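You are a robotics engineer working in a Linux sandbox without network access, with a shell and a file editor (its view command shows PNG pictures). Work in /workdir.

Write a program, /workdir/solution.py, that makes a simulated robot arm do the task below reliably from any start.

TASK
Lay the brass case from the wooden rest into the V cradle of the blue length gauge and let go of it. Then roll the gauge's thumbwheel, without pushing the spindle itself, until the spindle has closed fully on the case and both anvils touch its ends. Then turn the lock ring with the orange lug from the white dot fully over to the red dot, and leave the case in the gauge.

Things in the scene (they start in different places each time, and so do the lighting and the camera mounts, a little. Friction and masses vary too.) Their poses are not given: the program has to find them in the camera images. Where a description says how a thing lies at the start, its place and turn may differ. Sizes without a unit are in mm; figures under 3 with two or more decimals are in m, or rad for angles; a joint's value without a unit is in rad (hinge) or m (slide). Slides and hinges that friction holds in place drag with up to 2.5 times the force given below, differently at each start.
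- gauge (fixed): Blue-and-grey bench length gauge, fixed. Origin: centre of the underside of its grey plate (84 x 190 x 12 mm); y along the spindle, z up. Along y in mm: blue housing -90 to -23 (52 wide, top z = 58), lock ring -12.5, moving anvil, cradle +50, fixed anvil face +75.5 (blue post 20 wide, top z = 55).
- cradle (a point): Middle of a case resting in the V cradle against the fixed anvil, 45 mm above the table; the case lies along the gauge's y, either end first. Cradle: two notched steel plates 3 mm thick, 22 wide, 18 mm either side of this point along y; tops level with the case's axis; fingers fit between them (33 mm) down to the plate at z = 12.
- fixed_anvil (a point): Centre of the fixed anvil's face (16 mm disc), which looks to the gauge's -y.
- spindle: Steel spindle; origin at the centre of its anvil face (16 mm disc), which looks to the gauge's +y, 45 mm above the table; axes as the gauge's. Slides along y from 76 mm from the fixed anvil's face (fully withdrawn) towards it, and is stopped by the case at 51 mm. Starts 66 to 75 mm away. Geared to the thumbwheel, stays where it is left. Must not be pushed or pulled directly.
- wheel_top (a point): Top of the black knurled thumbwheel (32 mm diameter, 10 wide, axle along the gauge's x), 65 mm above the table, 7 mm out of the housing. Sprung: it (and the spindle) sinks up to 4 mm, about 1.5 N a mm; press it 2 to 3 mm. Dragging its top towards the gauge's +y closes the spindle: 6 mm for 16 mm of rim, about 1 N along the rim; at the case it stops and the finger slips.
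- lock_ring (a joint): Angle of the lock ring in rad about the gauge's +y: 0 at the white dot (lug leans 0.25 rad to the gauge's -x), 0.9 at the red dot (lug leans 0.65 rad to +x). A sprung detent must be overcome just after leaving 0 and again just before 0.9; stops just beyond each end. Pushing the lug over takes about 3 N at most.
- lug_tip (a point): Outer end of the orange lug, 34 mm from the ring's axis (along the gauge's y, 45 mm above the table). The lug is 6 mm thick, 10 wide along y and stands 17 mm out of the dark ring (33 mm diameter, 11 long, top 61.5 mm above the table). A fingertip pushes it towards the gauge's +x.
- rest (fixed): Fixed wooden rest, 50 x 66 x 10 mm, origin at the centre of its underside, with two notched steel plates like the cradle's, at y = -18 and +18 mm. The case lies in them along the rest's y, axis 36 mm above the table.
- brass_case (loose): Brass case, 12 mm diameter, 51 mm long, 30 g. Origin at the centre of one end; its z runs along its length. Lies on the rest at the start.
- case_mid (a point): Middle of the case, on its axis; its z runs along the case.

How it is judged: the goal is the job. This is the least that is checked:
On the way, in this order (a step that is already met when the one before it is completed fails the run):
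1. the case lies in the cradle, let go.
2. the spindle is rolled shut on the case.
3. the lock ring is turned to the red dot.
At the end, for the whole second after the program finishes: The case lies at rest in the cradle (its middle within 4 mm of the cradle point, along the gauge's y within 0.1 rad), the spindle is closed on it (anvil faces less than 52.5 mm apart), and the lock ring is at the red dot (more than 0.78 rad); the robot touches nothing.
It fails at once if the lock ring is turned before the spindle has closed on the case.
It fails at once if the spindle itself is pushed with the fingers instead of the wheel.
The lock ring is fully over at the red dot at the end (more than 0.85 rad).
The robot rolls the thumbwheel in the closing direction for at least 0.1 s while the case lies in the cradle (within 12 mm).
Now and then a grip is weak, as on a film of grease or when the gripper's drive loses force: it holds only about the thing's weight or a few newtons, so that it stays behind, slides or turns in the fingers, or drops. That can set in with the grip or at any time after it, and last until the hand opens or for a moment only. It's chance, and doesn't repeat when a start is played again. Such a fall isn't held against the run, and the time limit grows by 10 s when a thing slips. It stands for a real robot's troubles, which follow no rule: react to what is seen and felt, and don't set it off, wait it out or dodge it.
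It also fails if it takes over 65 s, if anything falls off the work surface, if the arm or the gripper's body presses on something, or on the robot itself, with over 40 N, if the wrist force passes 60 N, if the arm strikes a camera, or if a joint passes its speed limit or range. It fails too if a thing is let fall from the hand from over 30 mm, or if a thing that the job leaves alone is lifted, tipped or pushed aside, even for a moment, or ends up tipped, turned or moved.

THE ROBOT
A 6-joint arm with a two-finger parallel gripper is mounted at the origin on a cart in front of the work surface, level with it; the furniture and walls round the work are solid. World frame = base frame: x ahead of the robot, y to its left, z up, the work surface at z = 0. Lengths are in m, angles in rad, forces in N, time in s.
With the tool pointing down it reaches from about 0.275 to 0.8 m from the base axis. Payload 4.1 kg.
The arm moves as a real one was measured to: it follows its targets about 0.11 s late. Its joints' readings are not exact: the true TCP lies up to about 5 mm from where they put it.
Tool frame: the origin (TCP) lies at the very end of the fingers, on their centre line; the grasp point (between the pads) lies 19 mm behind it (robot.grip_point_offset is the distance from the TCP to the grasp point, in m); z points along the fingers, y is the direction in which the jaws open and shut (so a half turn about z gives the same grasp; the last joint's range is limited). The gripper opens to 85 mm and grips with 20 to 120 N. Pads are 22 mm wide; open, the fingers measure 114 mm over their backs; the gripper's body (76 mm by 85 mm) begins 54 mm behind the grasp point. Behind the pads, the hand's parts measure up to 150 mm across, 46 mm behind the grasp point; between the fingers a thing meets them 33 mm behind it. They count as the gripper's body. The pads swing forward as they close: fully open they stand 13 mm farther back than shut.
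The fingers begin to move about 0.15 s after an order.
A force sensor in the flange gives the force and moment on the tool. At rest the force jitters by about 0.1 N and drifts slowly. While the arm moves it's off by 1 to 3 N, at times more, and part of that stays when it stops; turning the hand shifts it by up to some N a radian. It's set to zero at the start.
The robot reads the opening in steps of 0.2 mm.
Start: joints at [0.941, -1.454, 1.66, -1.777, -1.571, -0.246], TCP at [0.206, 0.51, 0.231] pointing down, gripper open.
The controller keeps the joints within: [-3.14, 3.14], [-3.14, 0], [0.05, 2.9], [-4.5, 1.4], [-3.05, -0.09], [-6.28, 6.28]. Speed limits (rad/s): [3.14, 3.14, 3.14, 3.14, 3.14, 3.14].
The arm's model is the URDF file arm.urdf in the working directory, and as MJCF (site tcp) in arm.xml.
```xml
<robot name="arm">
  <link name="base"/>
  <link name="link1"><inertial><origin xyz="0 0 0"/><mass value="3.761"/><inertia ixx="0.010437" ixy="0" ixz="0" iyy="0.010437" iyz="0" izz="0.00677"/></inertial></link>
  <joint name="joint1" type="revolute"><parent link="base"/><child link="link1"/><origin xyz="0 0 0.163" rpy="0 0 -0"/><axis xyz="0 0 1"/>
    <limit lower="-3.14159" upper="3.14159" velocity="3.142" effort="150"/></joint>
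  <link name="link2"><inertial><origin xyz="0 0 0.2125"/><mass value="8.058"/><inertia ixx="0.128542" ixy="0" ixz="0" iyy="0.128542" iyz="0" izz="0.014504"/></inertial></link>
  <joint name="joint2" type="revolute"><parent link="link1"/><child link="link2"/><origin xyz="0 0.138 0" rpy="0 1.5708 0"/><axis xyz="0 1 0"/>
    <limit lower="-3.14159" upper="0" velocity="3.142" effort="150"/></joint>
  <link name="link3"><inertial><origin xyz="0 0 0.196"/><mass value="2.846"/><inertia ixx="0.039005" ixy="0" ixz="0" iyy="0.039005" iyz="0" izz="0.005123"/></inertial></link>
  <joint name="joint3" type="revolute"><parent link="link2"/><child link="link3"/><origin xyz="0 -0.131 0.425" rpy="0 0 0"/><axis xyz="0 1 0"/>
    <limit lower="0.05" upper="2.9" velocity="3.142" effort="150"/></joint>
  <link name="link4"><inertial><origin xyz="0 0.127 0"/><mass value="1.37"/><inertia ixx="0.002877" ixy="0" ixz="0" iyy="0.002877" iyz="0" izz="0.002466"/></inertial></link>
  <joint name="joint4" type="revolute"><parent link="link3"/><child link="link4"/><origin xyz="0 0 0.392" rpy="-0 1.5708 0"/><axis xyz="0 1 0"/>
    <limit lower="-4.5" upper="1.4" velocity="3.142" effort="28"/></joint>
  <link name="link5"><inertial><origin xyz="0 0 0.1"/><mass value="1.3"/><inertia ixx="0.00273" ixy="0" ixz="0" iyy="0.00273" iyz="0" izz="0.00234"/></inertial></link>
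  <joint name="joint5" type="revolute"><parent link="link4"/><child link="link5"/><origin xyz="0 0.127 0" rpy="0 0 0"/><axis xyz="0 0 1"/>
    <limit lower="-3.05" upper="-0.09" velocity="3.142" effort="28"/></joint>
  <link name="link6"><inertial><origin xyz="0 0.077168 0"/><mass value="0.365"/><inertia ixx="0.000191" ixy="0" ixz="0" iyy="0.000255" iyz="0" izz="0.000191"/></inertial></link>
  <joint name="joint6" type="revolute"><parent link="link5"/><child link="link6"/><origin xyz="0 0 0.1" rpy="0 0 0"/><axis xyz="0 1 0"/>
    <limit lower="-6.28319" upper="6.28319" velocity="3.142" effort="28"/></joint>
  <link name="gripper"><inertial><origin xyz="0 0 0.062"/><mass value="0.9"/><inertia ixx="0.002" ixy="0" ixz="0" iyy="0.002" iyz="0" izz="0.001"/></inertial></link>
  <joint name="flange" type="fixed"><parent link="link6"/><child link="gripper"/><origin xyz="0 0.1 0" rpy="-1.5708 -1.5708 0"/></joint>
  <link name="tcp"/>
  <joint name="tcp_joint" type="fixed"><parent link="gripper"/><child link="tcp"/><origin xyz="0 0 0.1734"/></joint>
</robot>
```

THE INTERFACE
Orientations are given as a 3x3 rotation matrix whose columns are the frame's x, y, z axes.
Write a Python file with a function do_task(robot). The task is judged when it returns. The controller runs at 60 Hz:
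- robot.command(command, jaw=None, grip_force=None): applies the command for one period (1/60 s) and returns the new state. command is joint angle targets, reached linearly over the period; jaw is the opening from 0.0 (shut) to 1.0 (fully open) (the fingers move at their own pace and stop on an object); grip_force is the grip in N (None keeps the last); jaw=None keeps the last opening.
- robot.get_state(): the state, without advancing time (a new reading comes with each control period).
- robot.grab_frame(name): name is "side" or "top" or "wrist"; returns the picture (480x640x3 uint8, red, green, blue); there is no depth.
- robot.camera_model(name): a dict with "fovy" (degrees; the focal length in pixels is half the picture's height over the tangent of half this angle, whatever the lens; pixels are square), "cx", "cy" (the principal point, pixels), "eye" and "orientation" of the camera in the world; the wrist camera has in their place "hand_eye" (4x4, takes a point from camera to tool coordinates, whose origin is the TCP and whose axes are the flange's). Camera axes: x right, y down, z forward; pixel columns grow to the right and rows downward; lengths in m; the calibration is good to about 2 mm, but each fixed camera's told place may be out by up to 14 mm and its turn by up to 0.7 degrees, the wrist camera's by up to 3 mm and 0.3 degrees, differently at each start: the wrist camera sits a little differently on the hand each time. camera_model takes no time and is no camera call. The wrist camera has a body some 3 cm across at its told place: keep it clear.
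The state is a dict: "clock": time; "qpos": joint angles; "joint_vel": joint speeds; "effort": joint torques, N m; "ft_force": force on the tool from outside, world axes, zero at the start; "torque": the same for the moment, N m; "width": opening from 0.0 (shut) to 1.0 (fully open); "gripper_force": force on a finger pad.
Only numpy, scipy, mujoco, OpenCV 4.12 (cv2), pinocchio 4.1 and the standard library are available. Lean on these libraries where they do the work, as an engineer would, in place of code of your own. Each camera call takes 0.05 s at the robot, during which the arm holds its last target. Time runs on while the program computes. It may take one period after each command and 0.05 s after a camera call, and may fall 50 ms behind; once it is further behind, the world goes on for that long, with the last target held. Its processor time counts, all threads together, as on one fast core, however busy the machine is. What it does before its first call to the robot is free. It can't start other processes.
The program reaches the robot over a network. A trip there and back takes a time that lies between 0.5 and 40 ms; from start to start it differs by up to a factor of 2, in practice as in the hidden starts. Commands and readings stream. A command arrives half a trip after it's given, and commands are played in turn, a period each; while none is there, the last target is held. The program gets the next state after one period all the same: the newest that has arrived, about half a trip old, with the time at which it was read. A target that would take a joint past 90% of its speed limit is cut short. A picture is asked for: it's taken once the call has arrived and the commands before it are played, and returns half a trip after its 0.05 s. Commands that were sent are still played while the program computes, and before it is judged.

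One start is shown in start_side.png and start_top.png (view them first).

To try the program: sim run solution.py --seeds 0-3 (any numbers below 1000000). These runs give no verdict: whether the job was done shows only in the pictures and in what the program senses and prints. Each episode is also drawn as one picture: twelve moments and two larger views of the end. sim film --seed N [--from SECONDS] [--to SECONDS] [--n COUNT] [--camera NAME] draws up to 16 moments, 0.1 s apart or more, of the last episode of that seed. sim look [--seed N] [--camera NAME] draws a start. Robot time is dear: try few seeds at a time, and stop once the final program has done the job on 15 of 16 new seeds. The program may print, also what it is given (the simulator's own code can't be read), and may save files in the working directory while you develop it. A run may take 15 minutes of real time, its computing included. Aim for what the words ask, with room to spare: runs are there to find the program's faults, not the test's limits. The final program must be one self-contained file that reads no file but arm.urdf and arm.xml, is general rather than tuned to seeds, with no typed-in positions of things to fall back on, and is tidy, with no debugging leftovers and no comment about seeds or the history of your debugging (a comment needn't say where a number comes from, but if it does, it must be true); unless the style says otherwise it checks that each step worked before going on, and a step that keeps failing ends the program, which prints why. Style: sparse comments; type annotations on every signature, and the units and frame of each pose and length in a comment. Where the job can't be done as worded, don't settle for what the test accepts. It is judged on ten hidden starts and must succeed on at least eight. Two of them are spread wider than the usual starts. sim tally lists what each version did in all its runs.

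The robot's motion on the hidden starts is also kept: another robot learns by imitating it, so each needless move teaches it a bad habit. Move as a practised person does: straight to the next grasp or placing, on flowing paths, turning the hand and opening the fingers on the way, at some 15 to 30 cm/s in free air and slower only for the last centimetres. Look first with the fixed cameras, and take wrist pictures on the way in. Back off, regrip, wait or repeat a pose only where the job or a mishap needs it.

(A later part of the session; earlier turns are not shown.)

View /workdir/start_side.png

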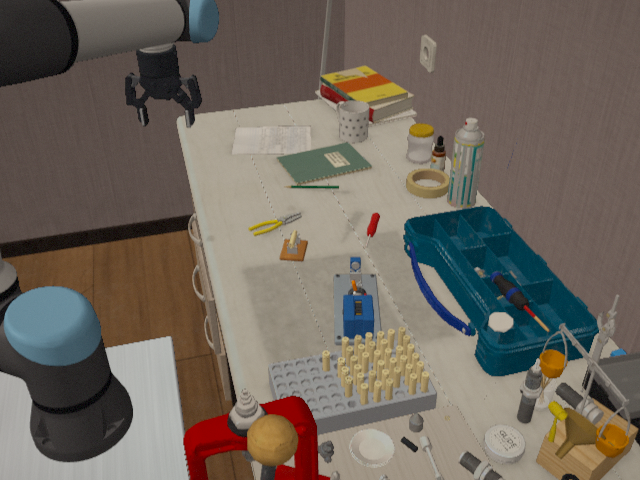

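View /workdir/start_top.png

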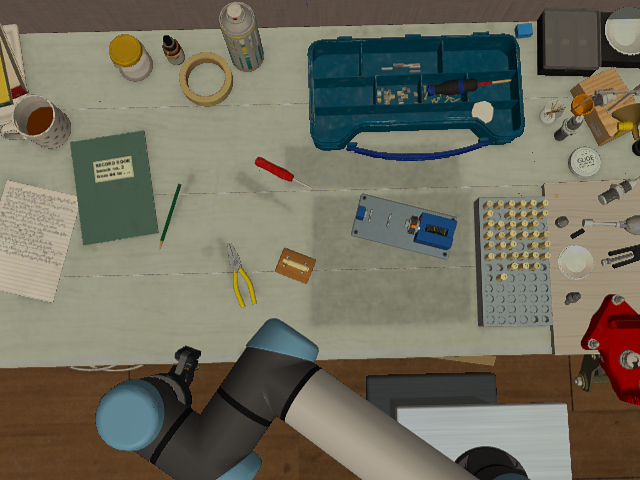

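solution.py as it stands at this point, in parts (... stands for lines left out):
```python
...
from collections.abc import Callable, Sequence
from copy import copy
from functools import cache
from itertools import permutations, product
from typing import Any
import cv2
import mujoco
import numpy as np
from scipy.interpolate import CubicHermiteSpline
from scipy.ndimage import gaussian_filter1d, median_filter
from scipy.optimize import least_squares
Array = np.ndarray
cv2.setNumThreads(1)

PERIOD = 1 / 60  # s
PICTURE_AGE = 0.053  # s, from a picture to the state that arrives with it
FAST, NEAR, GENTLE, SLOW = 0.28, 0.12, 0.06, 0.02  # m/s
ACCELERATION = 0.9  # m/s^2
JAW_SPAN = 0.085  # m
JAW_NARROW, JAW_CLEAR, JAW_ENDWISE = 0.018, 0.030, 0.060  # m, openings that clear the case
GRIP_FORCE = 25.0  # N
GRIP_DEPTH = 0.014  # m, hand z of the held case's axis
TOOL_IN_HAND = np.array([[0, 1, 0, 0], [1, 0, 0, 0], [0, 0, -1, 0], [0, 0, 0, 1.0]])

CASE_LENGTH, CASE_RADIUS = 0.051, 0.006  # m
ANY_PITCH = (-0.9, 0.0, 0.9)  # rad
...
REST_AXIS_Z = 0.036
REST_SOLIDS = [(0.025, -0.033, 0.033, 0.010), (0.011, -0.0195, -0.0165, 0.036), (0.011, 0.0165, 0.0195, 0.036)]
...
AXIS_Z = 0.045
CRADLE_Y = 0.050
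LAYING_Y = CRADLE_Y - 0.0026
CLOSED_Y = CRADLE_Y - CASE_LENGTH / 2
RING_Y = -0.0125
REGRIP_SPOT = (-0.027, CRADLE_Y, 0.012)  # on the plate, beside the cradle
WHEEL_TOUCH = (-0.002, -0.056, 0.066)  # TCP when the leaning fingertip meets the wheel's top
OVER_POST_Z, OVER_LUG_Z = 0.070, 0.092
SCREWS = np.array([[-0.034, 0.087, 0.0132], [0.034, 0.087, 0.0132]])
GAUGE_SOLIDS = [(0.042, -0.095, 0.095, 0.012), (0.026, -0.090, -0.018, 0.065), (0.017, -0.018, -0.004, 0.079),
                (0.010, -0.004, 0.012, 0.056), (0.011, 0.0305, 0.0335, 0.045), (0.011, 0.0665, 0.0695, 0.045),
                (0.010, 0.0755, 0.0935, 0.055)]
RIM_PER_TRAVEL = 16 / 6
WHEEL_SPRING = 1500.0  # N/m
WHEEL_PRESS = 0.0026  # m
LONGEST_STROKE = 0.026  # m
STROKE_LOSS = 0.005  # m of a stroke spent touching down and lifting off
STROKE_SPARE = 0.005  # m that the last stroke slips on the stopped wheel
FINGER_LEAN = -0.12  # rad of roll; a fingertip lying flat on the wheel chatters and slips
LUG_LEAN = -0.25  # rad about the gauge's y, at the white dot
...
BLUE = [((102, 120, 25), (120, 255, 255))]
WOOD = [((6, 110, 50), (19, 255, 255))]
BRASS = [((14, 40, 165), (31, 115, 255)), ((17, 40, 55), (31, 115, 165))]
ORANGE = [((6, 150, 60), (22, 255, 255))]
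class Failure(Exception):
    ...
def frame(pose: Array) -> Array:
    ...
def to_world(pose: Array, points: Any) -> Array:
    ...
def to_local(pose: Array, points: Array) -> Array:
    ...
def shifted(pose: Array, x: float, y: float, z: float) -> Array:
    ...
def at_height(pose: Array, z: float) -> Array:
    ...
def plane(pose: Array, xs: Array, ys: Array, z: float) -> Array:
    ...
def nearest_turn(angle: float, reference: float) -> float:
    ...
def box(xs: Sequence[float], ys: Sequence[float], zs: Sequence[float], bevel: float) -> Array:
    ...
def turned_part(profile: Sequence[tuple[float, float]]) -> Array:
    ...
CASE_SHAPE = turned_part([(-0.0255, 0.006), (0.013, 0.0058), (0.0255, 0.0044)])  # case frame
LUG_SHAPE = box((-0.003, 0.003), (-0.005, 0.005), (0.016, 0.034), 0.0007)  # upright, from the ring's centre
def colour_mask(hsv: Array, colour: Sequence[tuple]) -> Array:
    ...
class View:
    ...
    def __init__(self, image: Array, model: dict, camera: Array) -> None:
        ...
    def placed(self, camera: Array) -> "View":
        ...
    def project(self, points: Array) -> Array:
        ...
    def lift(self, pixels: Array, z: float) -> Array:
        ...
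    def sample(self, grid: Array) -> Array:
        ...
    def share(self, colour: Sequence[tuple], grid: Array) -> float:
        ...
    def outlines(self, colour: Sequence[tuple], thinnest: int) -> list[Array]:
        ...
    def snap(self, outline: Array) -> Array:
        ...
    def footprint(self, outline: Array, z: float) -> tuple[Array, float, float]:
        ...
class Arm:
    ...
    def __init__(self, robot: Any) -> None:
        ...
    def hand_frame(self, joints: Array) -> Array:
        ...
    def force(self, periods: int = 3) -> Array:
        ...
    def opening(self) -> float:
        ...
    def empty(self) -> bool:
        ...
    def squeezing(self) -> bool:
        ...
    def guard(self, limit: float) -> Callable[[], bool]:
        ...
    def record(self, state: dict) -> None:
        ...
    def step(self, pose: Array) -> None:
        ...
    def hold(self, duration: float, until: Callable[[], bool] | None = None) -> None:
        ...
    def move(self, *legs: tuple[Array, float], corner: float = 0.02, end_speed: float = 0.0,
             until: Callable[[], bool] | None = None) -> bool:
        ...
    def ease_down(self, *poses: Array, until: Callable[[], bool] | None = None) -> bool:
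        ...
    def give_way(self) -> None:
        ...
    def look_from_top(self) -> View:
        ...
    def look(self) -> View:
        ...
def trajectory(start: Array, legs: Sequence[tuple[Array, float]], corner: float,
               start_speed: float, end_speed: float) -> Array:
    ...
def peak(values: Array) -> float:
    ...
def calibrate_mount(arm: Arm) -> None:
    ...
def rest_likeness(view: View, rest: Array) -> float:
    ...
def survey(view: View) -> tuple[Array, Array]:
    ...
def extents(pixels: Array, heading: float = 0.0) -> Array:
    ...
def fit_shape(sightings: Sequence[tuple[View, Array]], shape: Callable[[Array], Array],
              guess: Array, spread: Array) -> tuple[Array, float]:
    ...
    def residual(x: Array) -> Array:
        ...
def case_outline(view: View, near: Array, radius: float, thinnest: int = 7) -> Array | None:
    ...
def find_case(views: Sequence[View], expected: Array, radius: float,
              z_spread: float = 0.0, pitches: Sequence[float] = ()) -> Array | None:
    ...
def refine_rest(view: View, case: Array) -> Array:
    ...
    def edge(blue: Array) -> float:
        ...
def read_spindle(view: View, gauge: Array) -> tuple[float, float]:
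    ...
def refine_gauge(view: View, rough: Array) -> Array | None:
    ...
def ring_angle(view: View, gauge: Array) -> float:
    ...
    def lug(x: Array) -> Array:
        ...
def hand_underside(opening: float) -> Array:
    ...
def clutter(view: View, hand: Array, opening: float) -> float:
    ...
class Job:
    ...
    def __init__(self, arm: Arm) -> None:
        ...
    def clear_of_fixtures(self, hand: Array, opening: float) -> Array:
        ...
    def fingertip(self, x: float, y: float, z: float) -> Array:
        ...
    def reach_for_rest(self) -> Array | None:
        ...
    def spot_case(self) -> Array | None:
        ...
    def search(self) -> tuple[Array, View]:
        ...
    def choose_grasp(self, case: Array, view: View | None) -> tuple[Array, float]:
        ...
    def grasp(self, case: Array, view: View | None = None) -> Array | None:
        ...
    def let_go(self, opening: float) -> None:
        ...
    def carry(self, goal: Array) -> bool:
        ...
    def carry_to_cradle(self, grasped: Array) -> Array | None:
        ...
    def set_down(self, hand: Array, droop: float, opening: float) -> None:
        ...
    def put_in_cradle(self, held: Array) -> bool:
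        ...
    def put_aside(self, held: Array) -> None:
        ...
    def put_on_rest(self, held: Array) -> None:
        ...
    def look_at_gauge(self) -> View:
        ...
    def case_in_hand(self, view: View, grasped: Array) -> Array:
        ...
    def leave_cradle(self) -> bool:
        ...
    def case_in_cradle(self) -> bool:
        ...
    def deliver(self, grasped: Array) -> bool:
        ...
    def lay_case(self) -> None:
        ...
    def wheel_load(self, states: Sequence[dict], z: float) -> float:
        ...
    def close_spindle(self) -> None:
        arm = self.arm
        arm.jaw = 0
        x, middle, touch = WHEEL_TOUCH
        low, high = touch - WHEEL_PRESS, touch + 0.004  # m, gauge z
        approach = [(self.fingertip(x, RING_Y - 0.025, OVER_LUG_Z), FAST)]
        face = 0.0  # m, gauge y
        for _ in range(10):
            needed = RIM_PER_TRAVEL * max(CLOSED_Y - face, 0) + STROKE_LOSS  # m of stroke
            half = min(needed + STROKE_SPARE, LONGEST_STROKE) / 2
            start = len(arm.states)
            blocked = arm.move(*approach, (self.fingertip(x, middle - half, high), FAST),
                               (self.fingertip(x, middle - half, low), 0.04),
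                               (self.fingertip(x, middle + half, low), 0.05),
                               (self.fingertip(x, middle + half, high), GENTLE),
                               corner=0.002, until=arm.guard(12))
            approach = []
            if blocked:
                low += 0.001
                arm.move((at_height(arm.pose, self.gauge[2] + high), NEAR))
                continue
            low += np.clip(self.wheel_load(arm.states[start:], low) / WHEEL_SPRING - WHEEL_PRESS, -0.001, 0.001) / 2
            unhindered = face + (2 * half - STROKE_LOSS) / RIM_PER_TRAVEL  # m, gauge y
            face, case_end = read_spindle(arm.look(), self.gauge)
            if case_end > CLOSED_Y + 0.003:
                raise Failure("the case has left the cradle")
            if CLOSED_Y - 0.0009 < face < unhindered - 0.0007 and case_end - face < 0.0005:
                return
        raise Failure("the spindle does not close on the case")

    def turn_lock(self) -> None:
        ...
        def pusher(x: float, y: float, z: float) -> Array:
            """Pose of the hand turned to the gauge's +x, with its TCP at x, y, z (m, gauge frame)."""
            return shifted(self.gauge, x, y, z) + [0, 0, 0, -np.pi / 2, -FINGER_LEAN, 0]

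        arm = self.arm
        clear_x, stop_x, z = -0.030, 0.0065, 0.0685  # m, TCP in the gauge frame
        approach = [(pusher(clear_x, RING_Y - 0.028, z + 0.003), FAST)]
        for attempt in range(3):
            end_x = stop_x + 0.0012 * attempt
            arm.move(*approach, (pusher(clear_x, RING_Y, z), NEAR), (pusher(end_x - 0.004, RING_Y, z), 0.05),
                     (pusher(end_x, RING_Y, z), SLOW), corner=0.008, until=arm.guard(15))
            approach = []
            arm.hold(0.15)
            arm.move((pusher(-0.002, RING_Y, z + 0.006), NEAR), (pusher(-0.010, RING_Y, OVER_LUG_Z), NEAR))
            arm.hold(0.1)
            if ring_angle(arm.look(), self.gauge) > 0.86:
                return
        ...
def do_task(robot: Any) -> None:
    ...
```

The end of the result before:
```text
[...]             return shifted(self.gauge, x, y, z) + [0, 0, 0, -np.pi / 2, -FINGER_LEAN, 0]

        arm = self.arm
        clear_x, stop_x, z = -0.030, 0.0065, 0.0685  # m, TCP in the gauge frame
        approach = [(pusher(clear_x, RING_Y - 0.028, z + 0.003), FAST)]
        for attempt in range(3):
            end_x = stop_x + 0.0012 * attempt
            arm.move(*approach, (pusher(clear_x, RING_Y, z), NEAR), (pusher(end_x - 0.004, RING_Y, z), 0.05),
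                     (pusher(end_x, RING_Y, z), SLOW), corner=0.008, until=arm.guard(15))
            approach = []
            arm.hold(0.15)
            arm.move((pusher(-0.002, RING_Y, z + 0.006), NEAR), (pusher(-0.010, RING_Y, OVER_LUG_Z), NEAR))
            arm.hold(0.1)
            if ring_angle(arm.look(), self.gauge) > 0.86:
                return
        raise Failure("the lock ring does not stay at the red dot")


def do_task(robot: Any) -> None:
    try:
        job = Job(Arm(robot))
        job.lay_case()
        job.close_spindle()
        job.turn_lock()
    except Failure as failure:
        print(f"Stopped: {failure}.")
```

```bash
cd /workdir; python - <<'E'
s=open('solution.py').read()
def rep(a,b,n=1):
    global s
    assert s.count(a)==n,(a,s.count(a))
    s=s.replace(a,b)
rep("0.018, 0.030, 0.060","0.018, 0.030, 0.064")
rep("case_end - face < 0.0005:\n",'case_end - face < 0.0005:\n                print(f"The spindle stopped on the case, {1000 * (CLOSED_Y + CASE_LENGTH - face):.1f} mm open.")\n')
rep("            if ring_angle(arm.look(), self.gauge) > 0.86:\n",'            angle = ring_angle(arm.look(), self.gauge)\n            if angle > 0.86:\n                print(f"The lock ring is at the red dot, at {angle:.2f} rad.")\n')
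open('solution.py','w').write(s)
E
sim run solution.py --seeds 100-107 | tee f1.txt | grep -v -e printed -e drawn
cat > ends.py <<'E'
import sys,re,cv2,numpy as np
I=[]
for s,f in re.findall(r'seed (\d+) drawn, picture: (\S+)',open(sys.argv[1]).read()):
    i=cv2.resize(cv2.imread(f)[790:1030,:600],None,fx=1.5,fy=1.5,interpolation=2); cv2.putText(i,s,(5,25),0,.8,(0,0,255),2); I.append(i)
cv2.imwrite('m.png',np.vstack([np.hstack(I[i:i+2]) for i in range(0,len(I),2)]))
E
python ends.py f1.txt
```

View /workdir/m.png

```text
seed 100: ran (13.94 s)
  peaks (forces smoothed over 0.04 s; joint_speed as a share of its limit): {'wrist_N': 9.93, 'joint_speed': 0.58}
    The spindle stopped on the case, 50.7 mm open.
    The lock ring is at the red dot, at 0.92 rad.
seed 101: ran (13.96 s)
  peaks (forces smoothed over 0.04 s; joint_speed as a share of its limit): {'wrist_N': 5.64, 'joint_speed': 0.59}
    The spindle stopped on the case, 50.9 mm open.
    The lock ring is at the red dot, at 0.91 rad.
seed 102: ran (14.07 s)
  peaks (forces smoothed over 0.04 s; joint_speed as a share of its limit): {'wrist_N': 9.6, 'joint_speed': 0.59}
    The spindle stopped on the case, 50.7 mm open.
    The lock ring is at the red dot, at 0.92 rad.
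seed 103: ran (13.67 s)
  peaks (forces smoothed over 0.04 s; joint_speed as a share of its limit): {'wrist_N': 5.31, 'joint_speed': 0.58}
    The spindle stopped on the case, 50.7 mm open.
    The lock ring is at the red dot, at 0.92 rad.
seed 104: ran (13.58 s)
  peaks (forces smoothed over 0.04 s; joint_speed as a share of its limit): {'wrist_N': 8.08, 'joint_speed': 0.6}
    The spindle stopped on the case, 50.8 mm open.
    The lock ring is at the red dot, at 0.92 rad.
seed 105: ran (14.11 s)
  peaks (forces smoothed over 0.04 s; joint_speed as a share of its limit): {'wrist_N': 5.8, 'joint_speed': 0.59}
    The spindle stopped on the case, 51.0 mm open.
    The lock ring is at the red dot, at 0.91 rad.
seed 106: ran (13.1 s)
  peaks (forces smoothed over 0.04 s; joint_speed as a share of its limit): {'wrist_N': 4.68, 'joint_speed': 0.58}
    The spindle stopped on the case, 50.8 mm open.
    The lock ring is at the red dot, at 0.92 rad.
seed 107: ran (13.9 s)
  peaks (forces smoothed over 0.04 s; joint_speed as a share of its limit): {'wrist_N': 5.12, 'joint_speed': 0.58}
    The spindle stopped on the case, 51.1 mm open.
    The lock ring is at the red dot, at 0.92 rad.
8 run
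```

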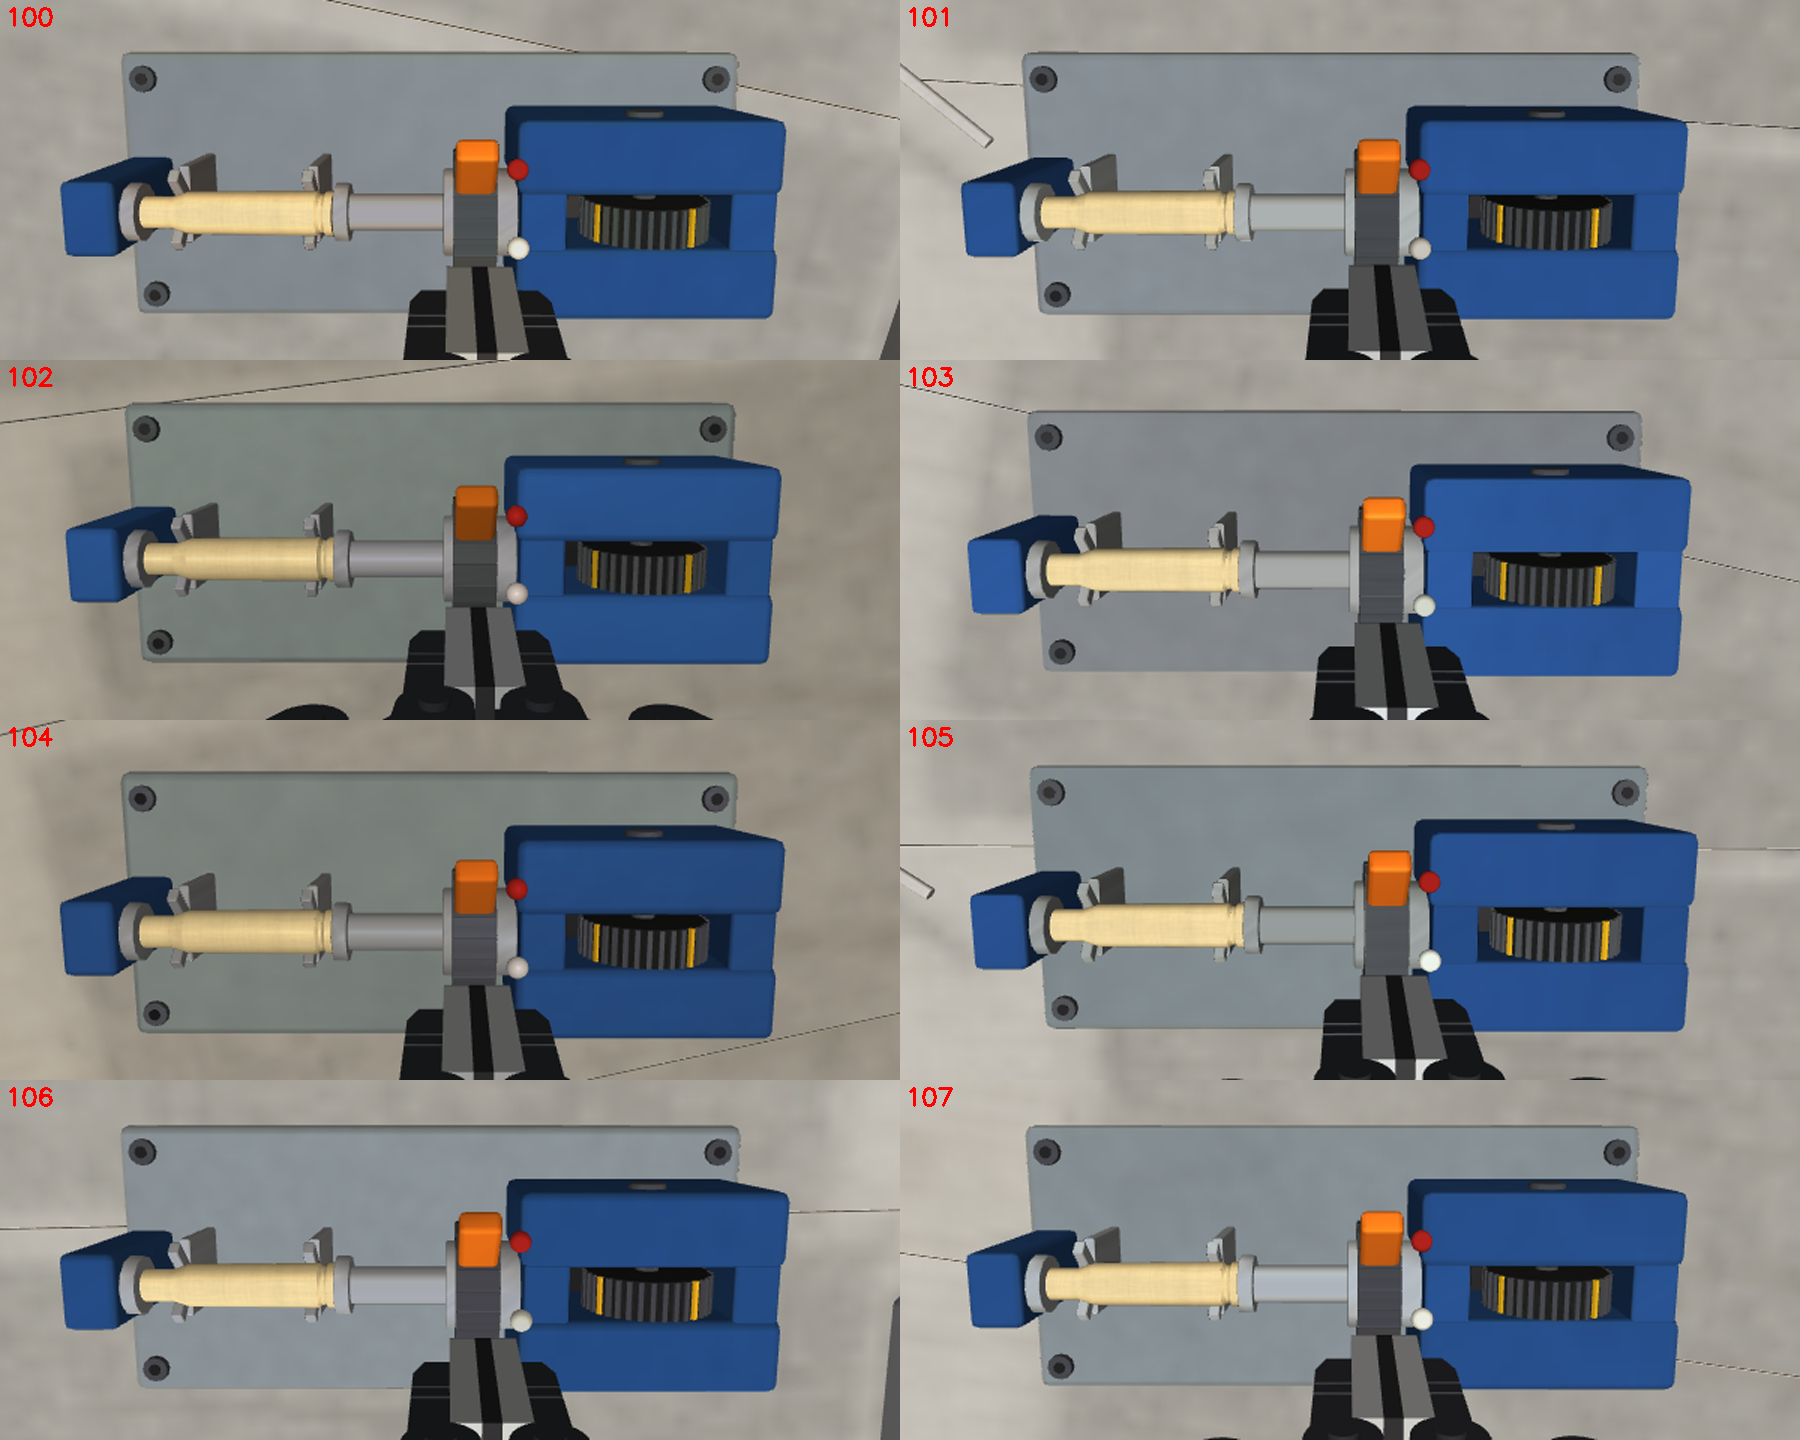

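```bash
cd /workdir; sim run solution.py --seeds 108-115 | tee f2.txt | grep -v -e printed -e drawn; python ends.py f2.txt; sim tally | tail -8; grep -n -i -e DBG -e seed solution.py; python - <<'E'
import ast,re
s=open('solution.py').read()
for n in ast.walk(ast.parse(s)):
    if isinstance(n,ast.FunctionDef):
        if n.returns is None or any(a.annotation is None and a.arg!='self' for a in n.args.args): print('annot',n.name)
print([w for w in set(re.findall(r'\b[A-Z_]{4,}\b',s)+re.findall(r'def (\w+)',s)) if len(re.findall(r'\b'+w+r'\b',s))<2])
E
```

View /workdir/m.png

```text
seed 108: ran (13.8 s)
  peaks (forces smoothed over 0.04 s; joint_speed as a share of its limit): {'wrist_N': 5.11, 'joint_speed': 0.59}
    The spindle stopped on the case, 50.9 mm open.
    The lock ring is at the red dot, at 0.92 rad.
seed 109: ran (13.81 s)
  peaks (forces smoothed over 0.04 s; joint_speed as a share of its limit): {'wrist_N': 8.61, 'joint_speed': 0.59}
    The spindle stopped on the case, 50.9 mm open.
    The lock ring is at the red dot, at 0.92 rad.
seed 110: ran (14.15 s)
  peaks (forces smoothed over 0.04 s; joint_speed as a share of its limit): {'wrist_N': 4.87, 'joint_speed': 0.58}
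    The spindle stopped on the case, 50.9 mm open.
    The lock ring is at the red dot, at 0.92 rad.
seed 111: ran (14.21 s)
  peaks (forces smoothed over 0.04 s; joint_speed as a share of its limit): {'wrist_N': 5.2, 'joint_speed': 0.58}
    The spindle stopped on the case, 51.0 mm open.
    The lock ring is at the red dot, at 0.92 rad.
seed 112: ran (12.95 s)
  peaks (forces smoothed over 0.04 s; joint_speed as a share of its limit): {'wrist_N': 4.46, 'joint_speed': 0.59}
    The spindle stopped on the case, 50.8 mm open.
    The lock ring is at the red dot, at 0.91 rad.
seed 113: ran (14.04 s)
  peaks (forces smoothed over 0.04 s; joint_speed as a share of its limit): {'wrist_N': 5.83, 'joint_speed': 0.58}
    The spindle stopped on the case, 50.9 mm open.
    The lock ring is at the red dot, at 0.91 rad.
seed 114: ran (13.69 s)
  peaks (forces smoothed over 0.04 s; joint_speed as a share of its limit): {'wrist_N': 6.6, 'joint_speed': 0.58}
    The spindle stopped on the case, 51.0 mm open.
    The lock ring is at the red dot, at 0.93 rad.
seed 115: ran (13.78 s)
  peaks (forces smoothed over 0.04 s; joint_speed as a share of its limit): {'wrist_N': 6.37, 'joint_speed': 0.58}
    The spindle stopped on the case, 51.0 mm open.
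    The lock ring is at the red dot, at 0.93 rad.
8 run
version 4, h.py: 8 runs, on seeds 1-3; peak wrist force 60 N, highest fall 0 mm, largest shift of a thing to be left alone 0 mm
version 5, h.py: 15 runs, on seeds 1-3,11,13,15-20; peak wrist force 7 N, highest fall 0 mm, largest shift of a thing to be left alone 0 mm
version 6, h2.py: 6 runs, on seeds 10-15; peak wrist force 24 N, highest fall 15 mm, largest shift of a thing to be left alone 0 mm
version 7, h3.py: 6 runs, on seeds 21-26; peak wrist force 30 N, highest fall 60 mm, largest shift of a thing to be left alone 0 mm
version 8, h3.py: 6 runs, on seeds 22,27-31; peak wrist force 43 N, highest fall 60 mm, largest shift of a thing to be left alone 0 mm
version 9, h3.py: 3 runs, on seeds 22,28,31; peak wrist force 6 N, highest fall 25 mm, largest shift of a thing to be left alone 0 mm
version 10, h3.py: 8 runs, on seeds 31-35; peak wrist force 22 N, highest fall 70 mm, largest shift of a thing to be left alone 3 mm
version 11, solution.py as it stands: 16 runs, on seeds 100-115; peak wrist force 10 N, highest fall 2 mm, largest shift of a thing to be left alone 0 mm
['do_task', 'TM_CCOEFF_NORMED', 'MORPH_OPEN', 'RETR_EXTERNAL', 'INTER_NEAREST', 'CHAIN_APPROX_NONE', 'MORPH_ELLIPSE']
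```

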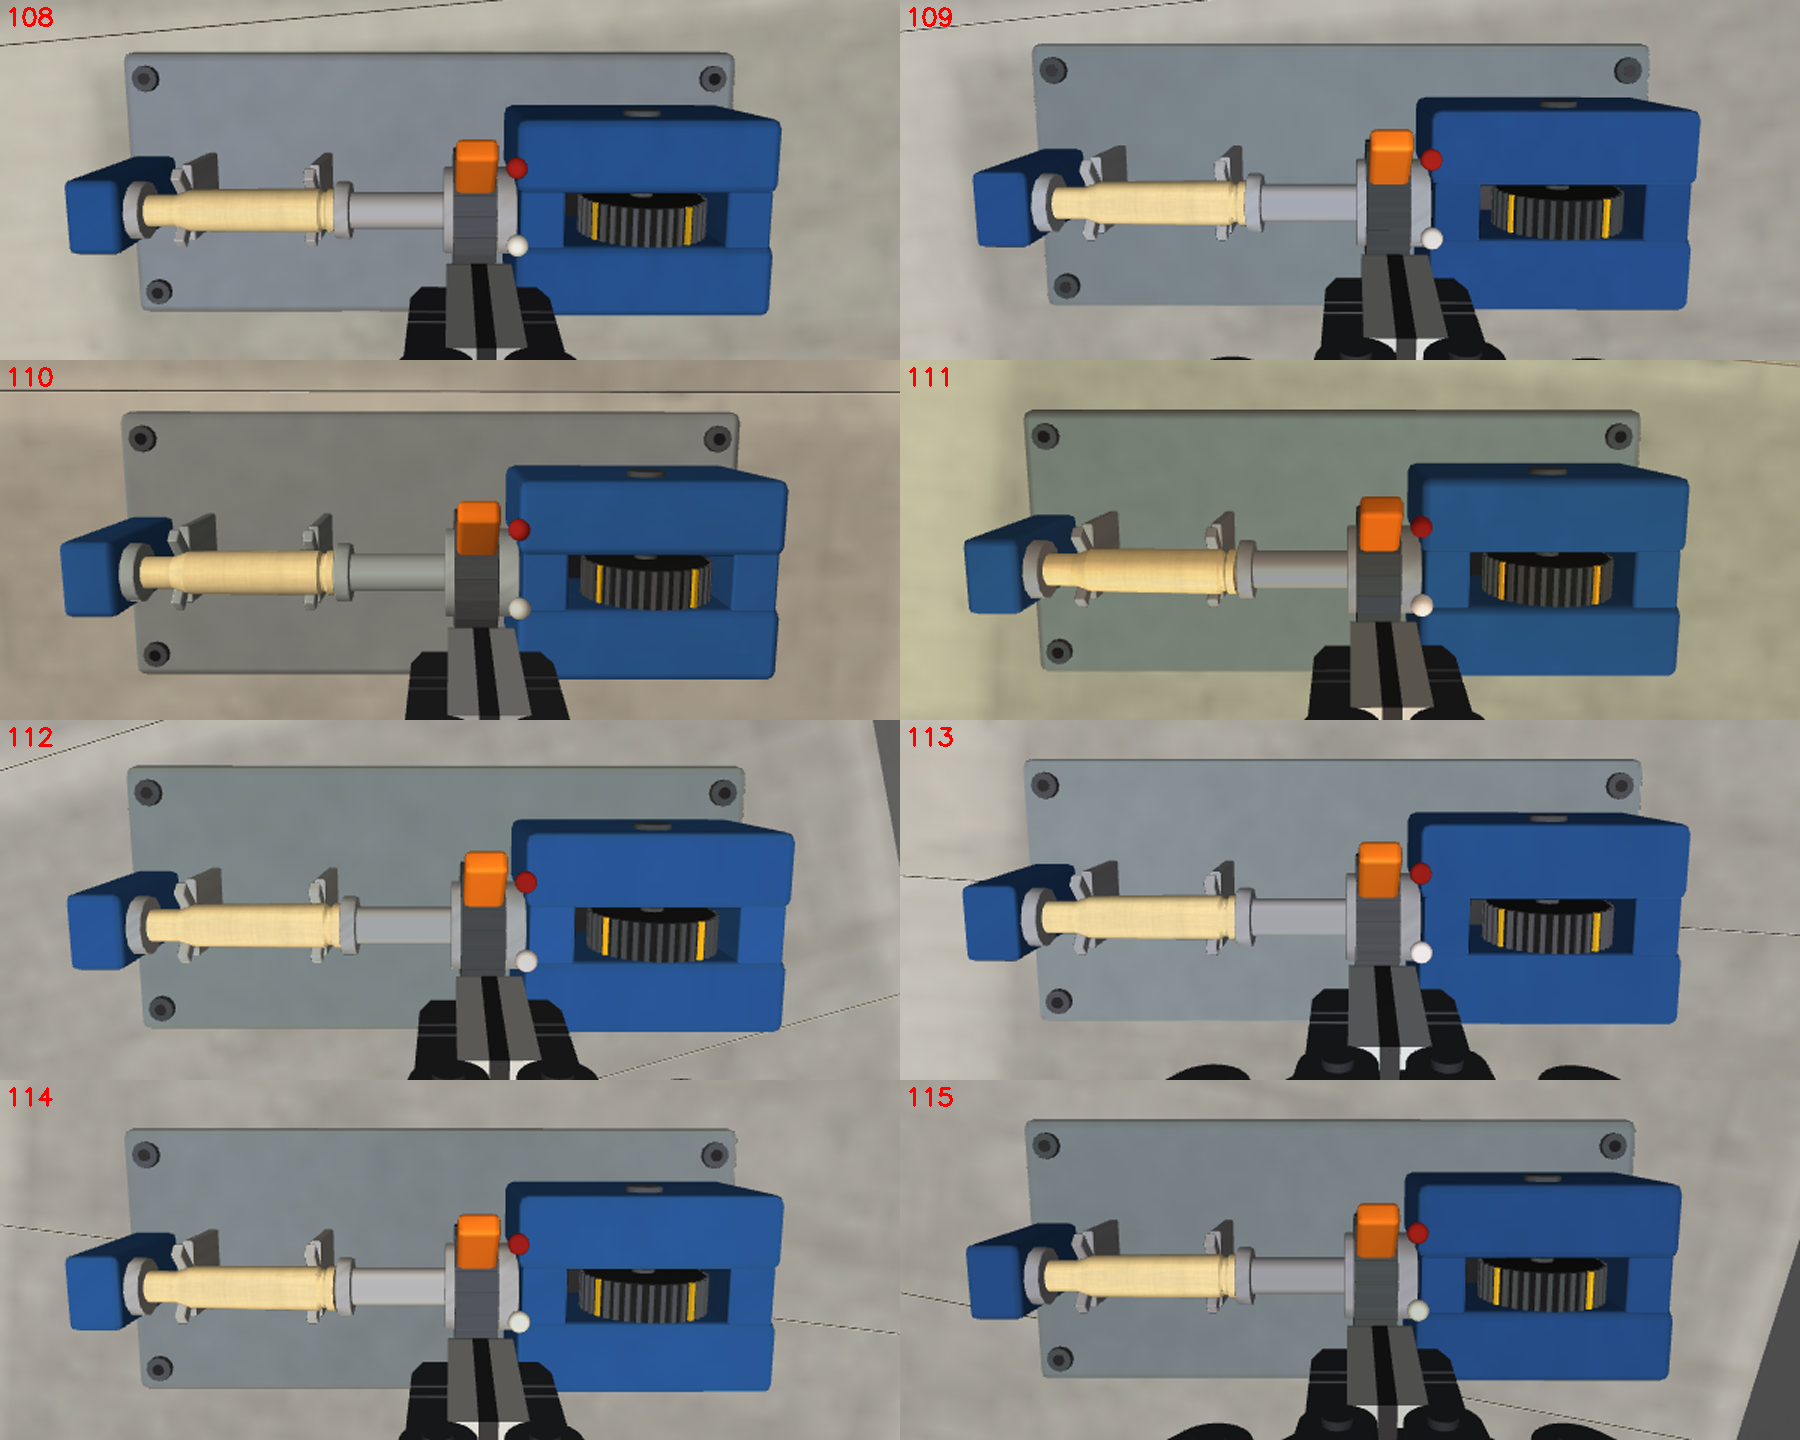

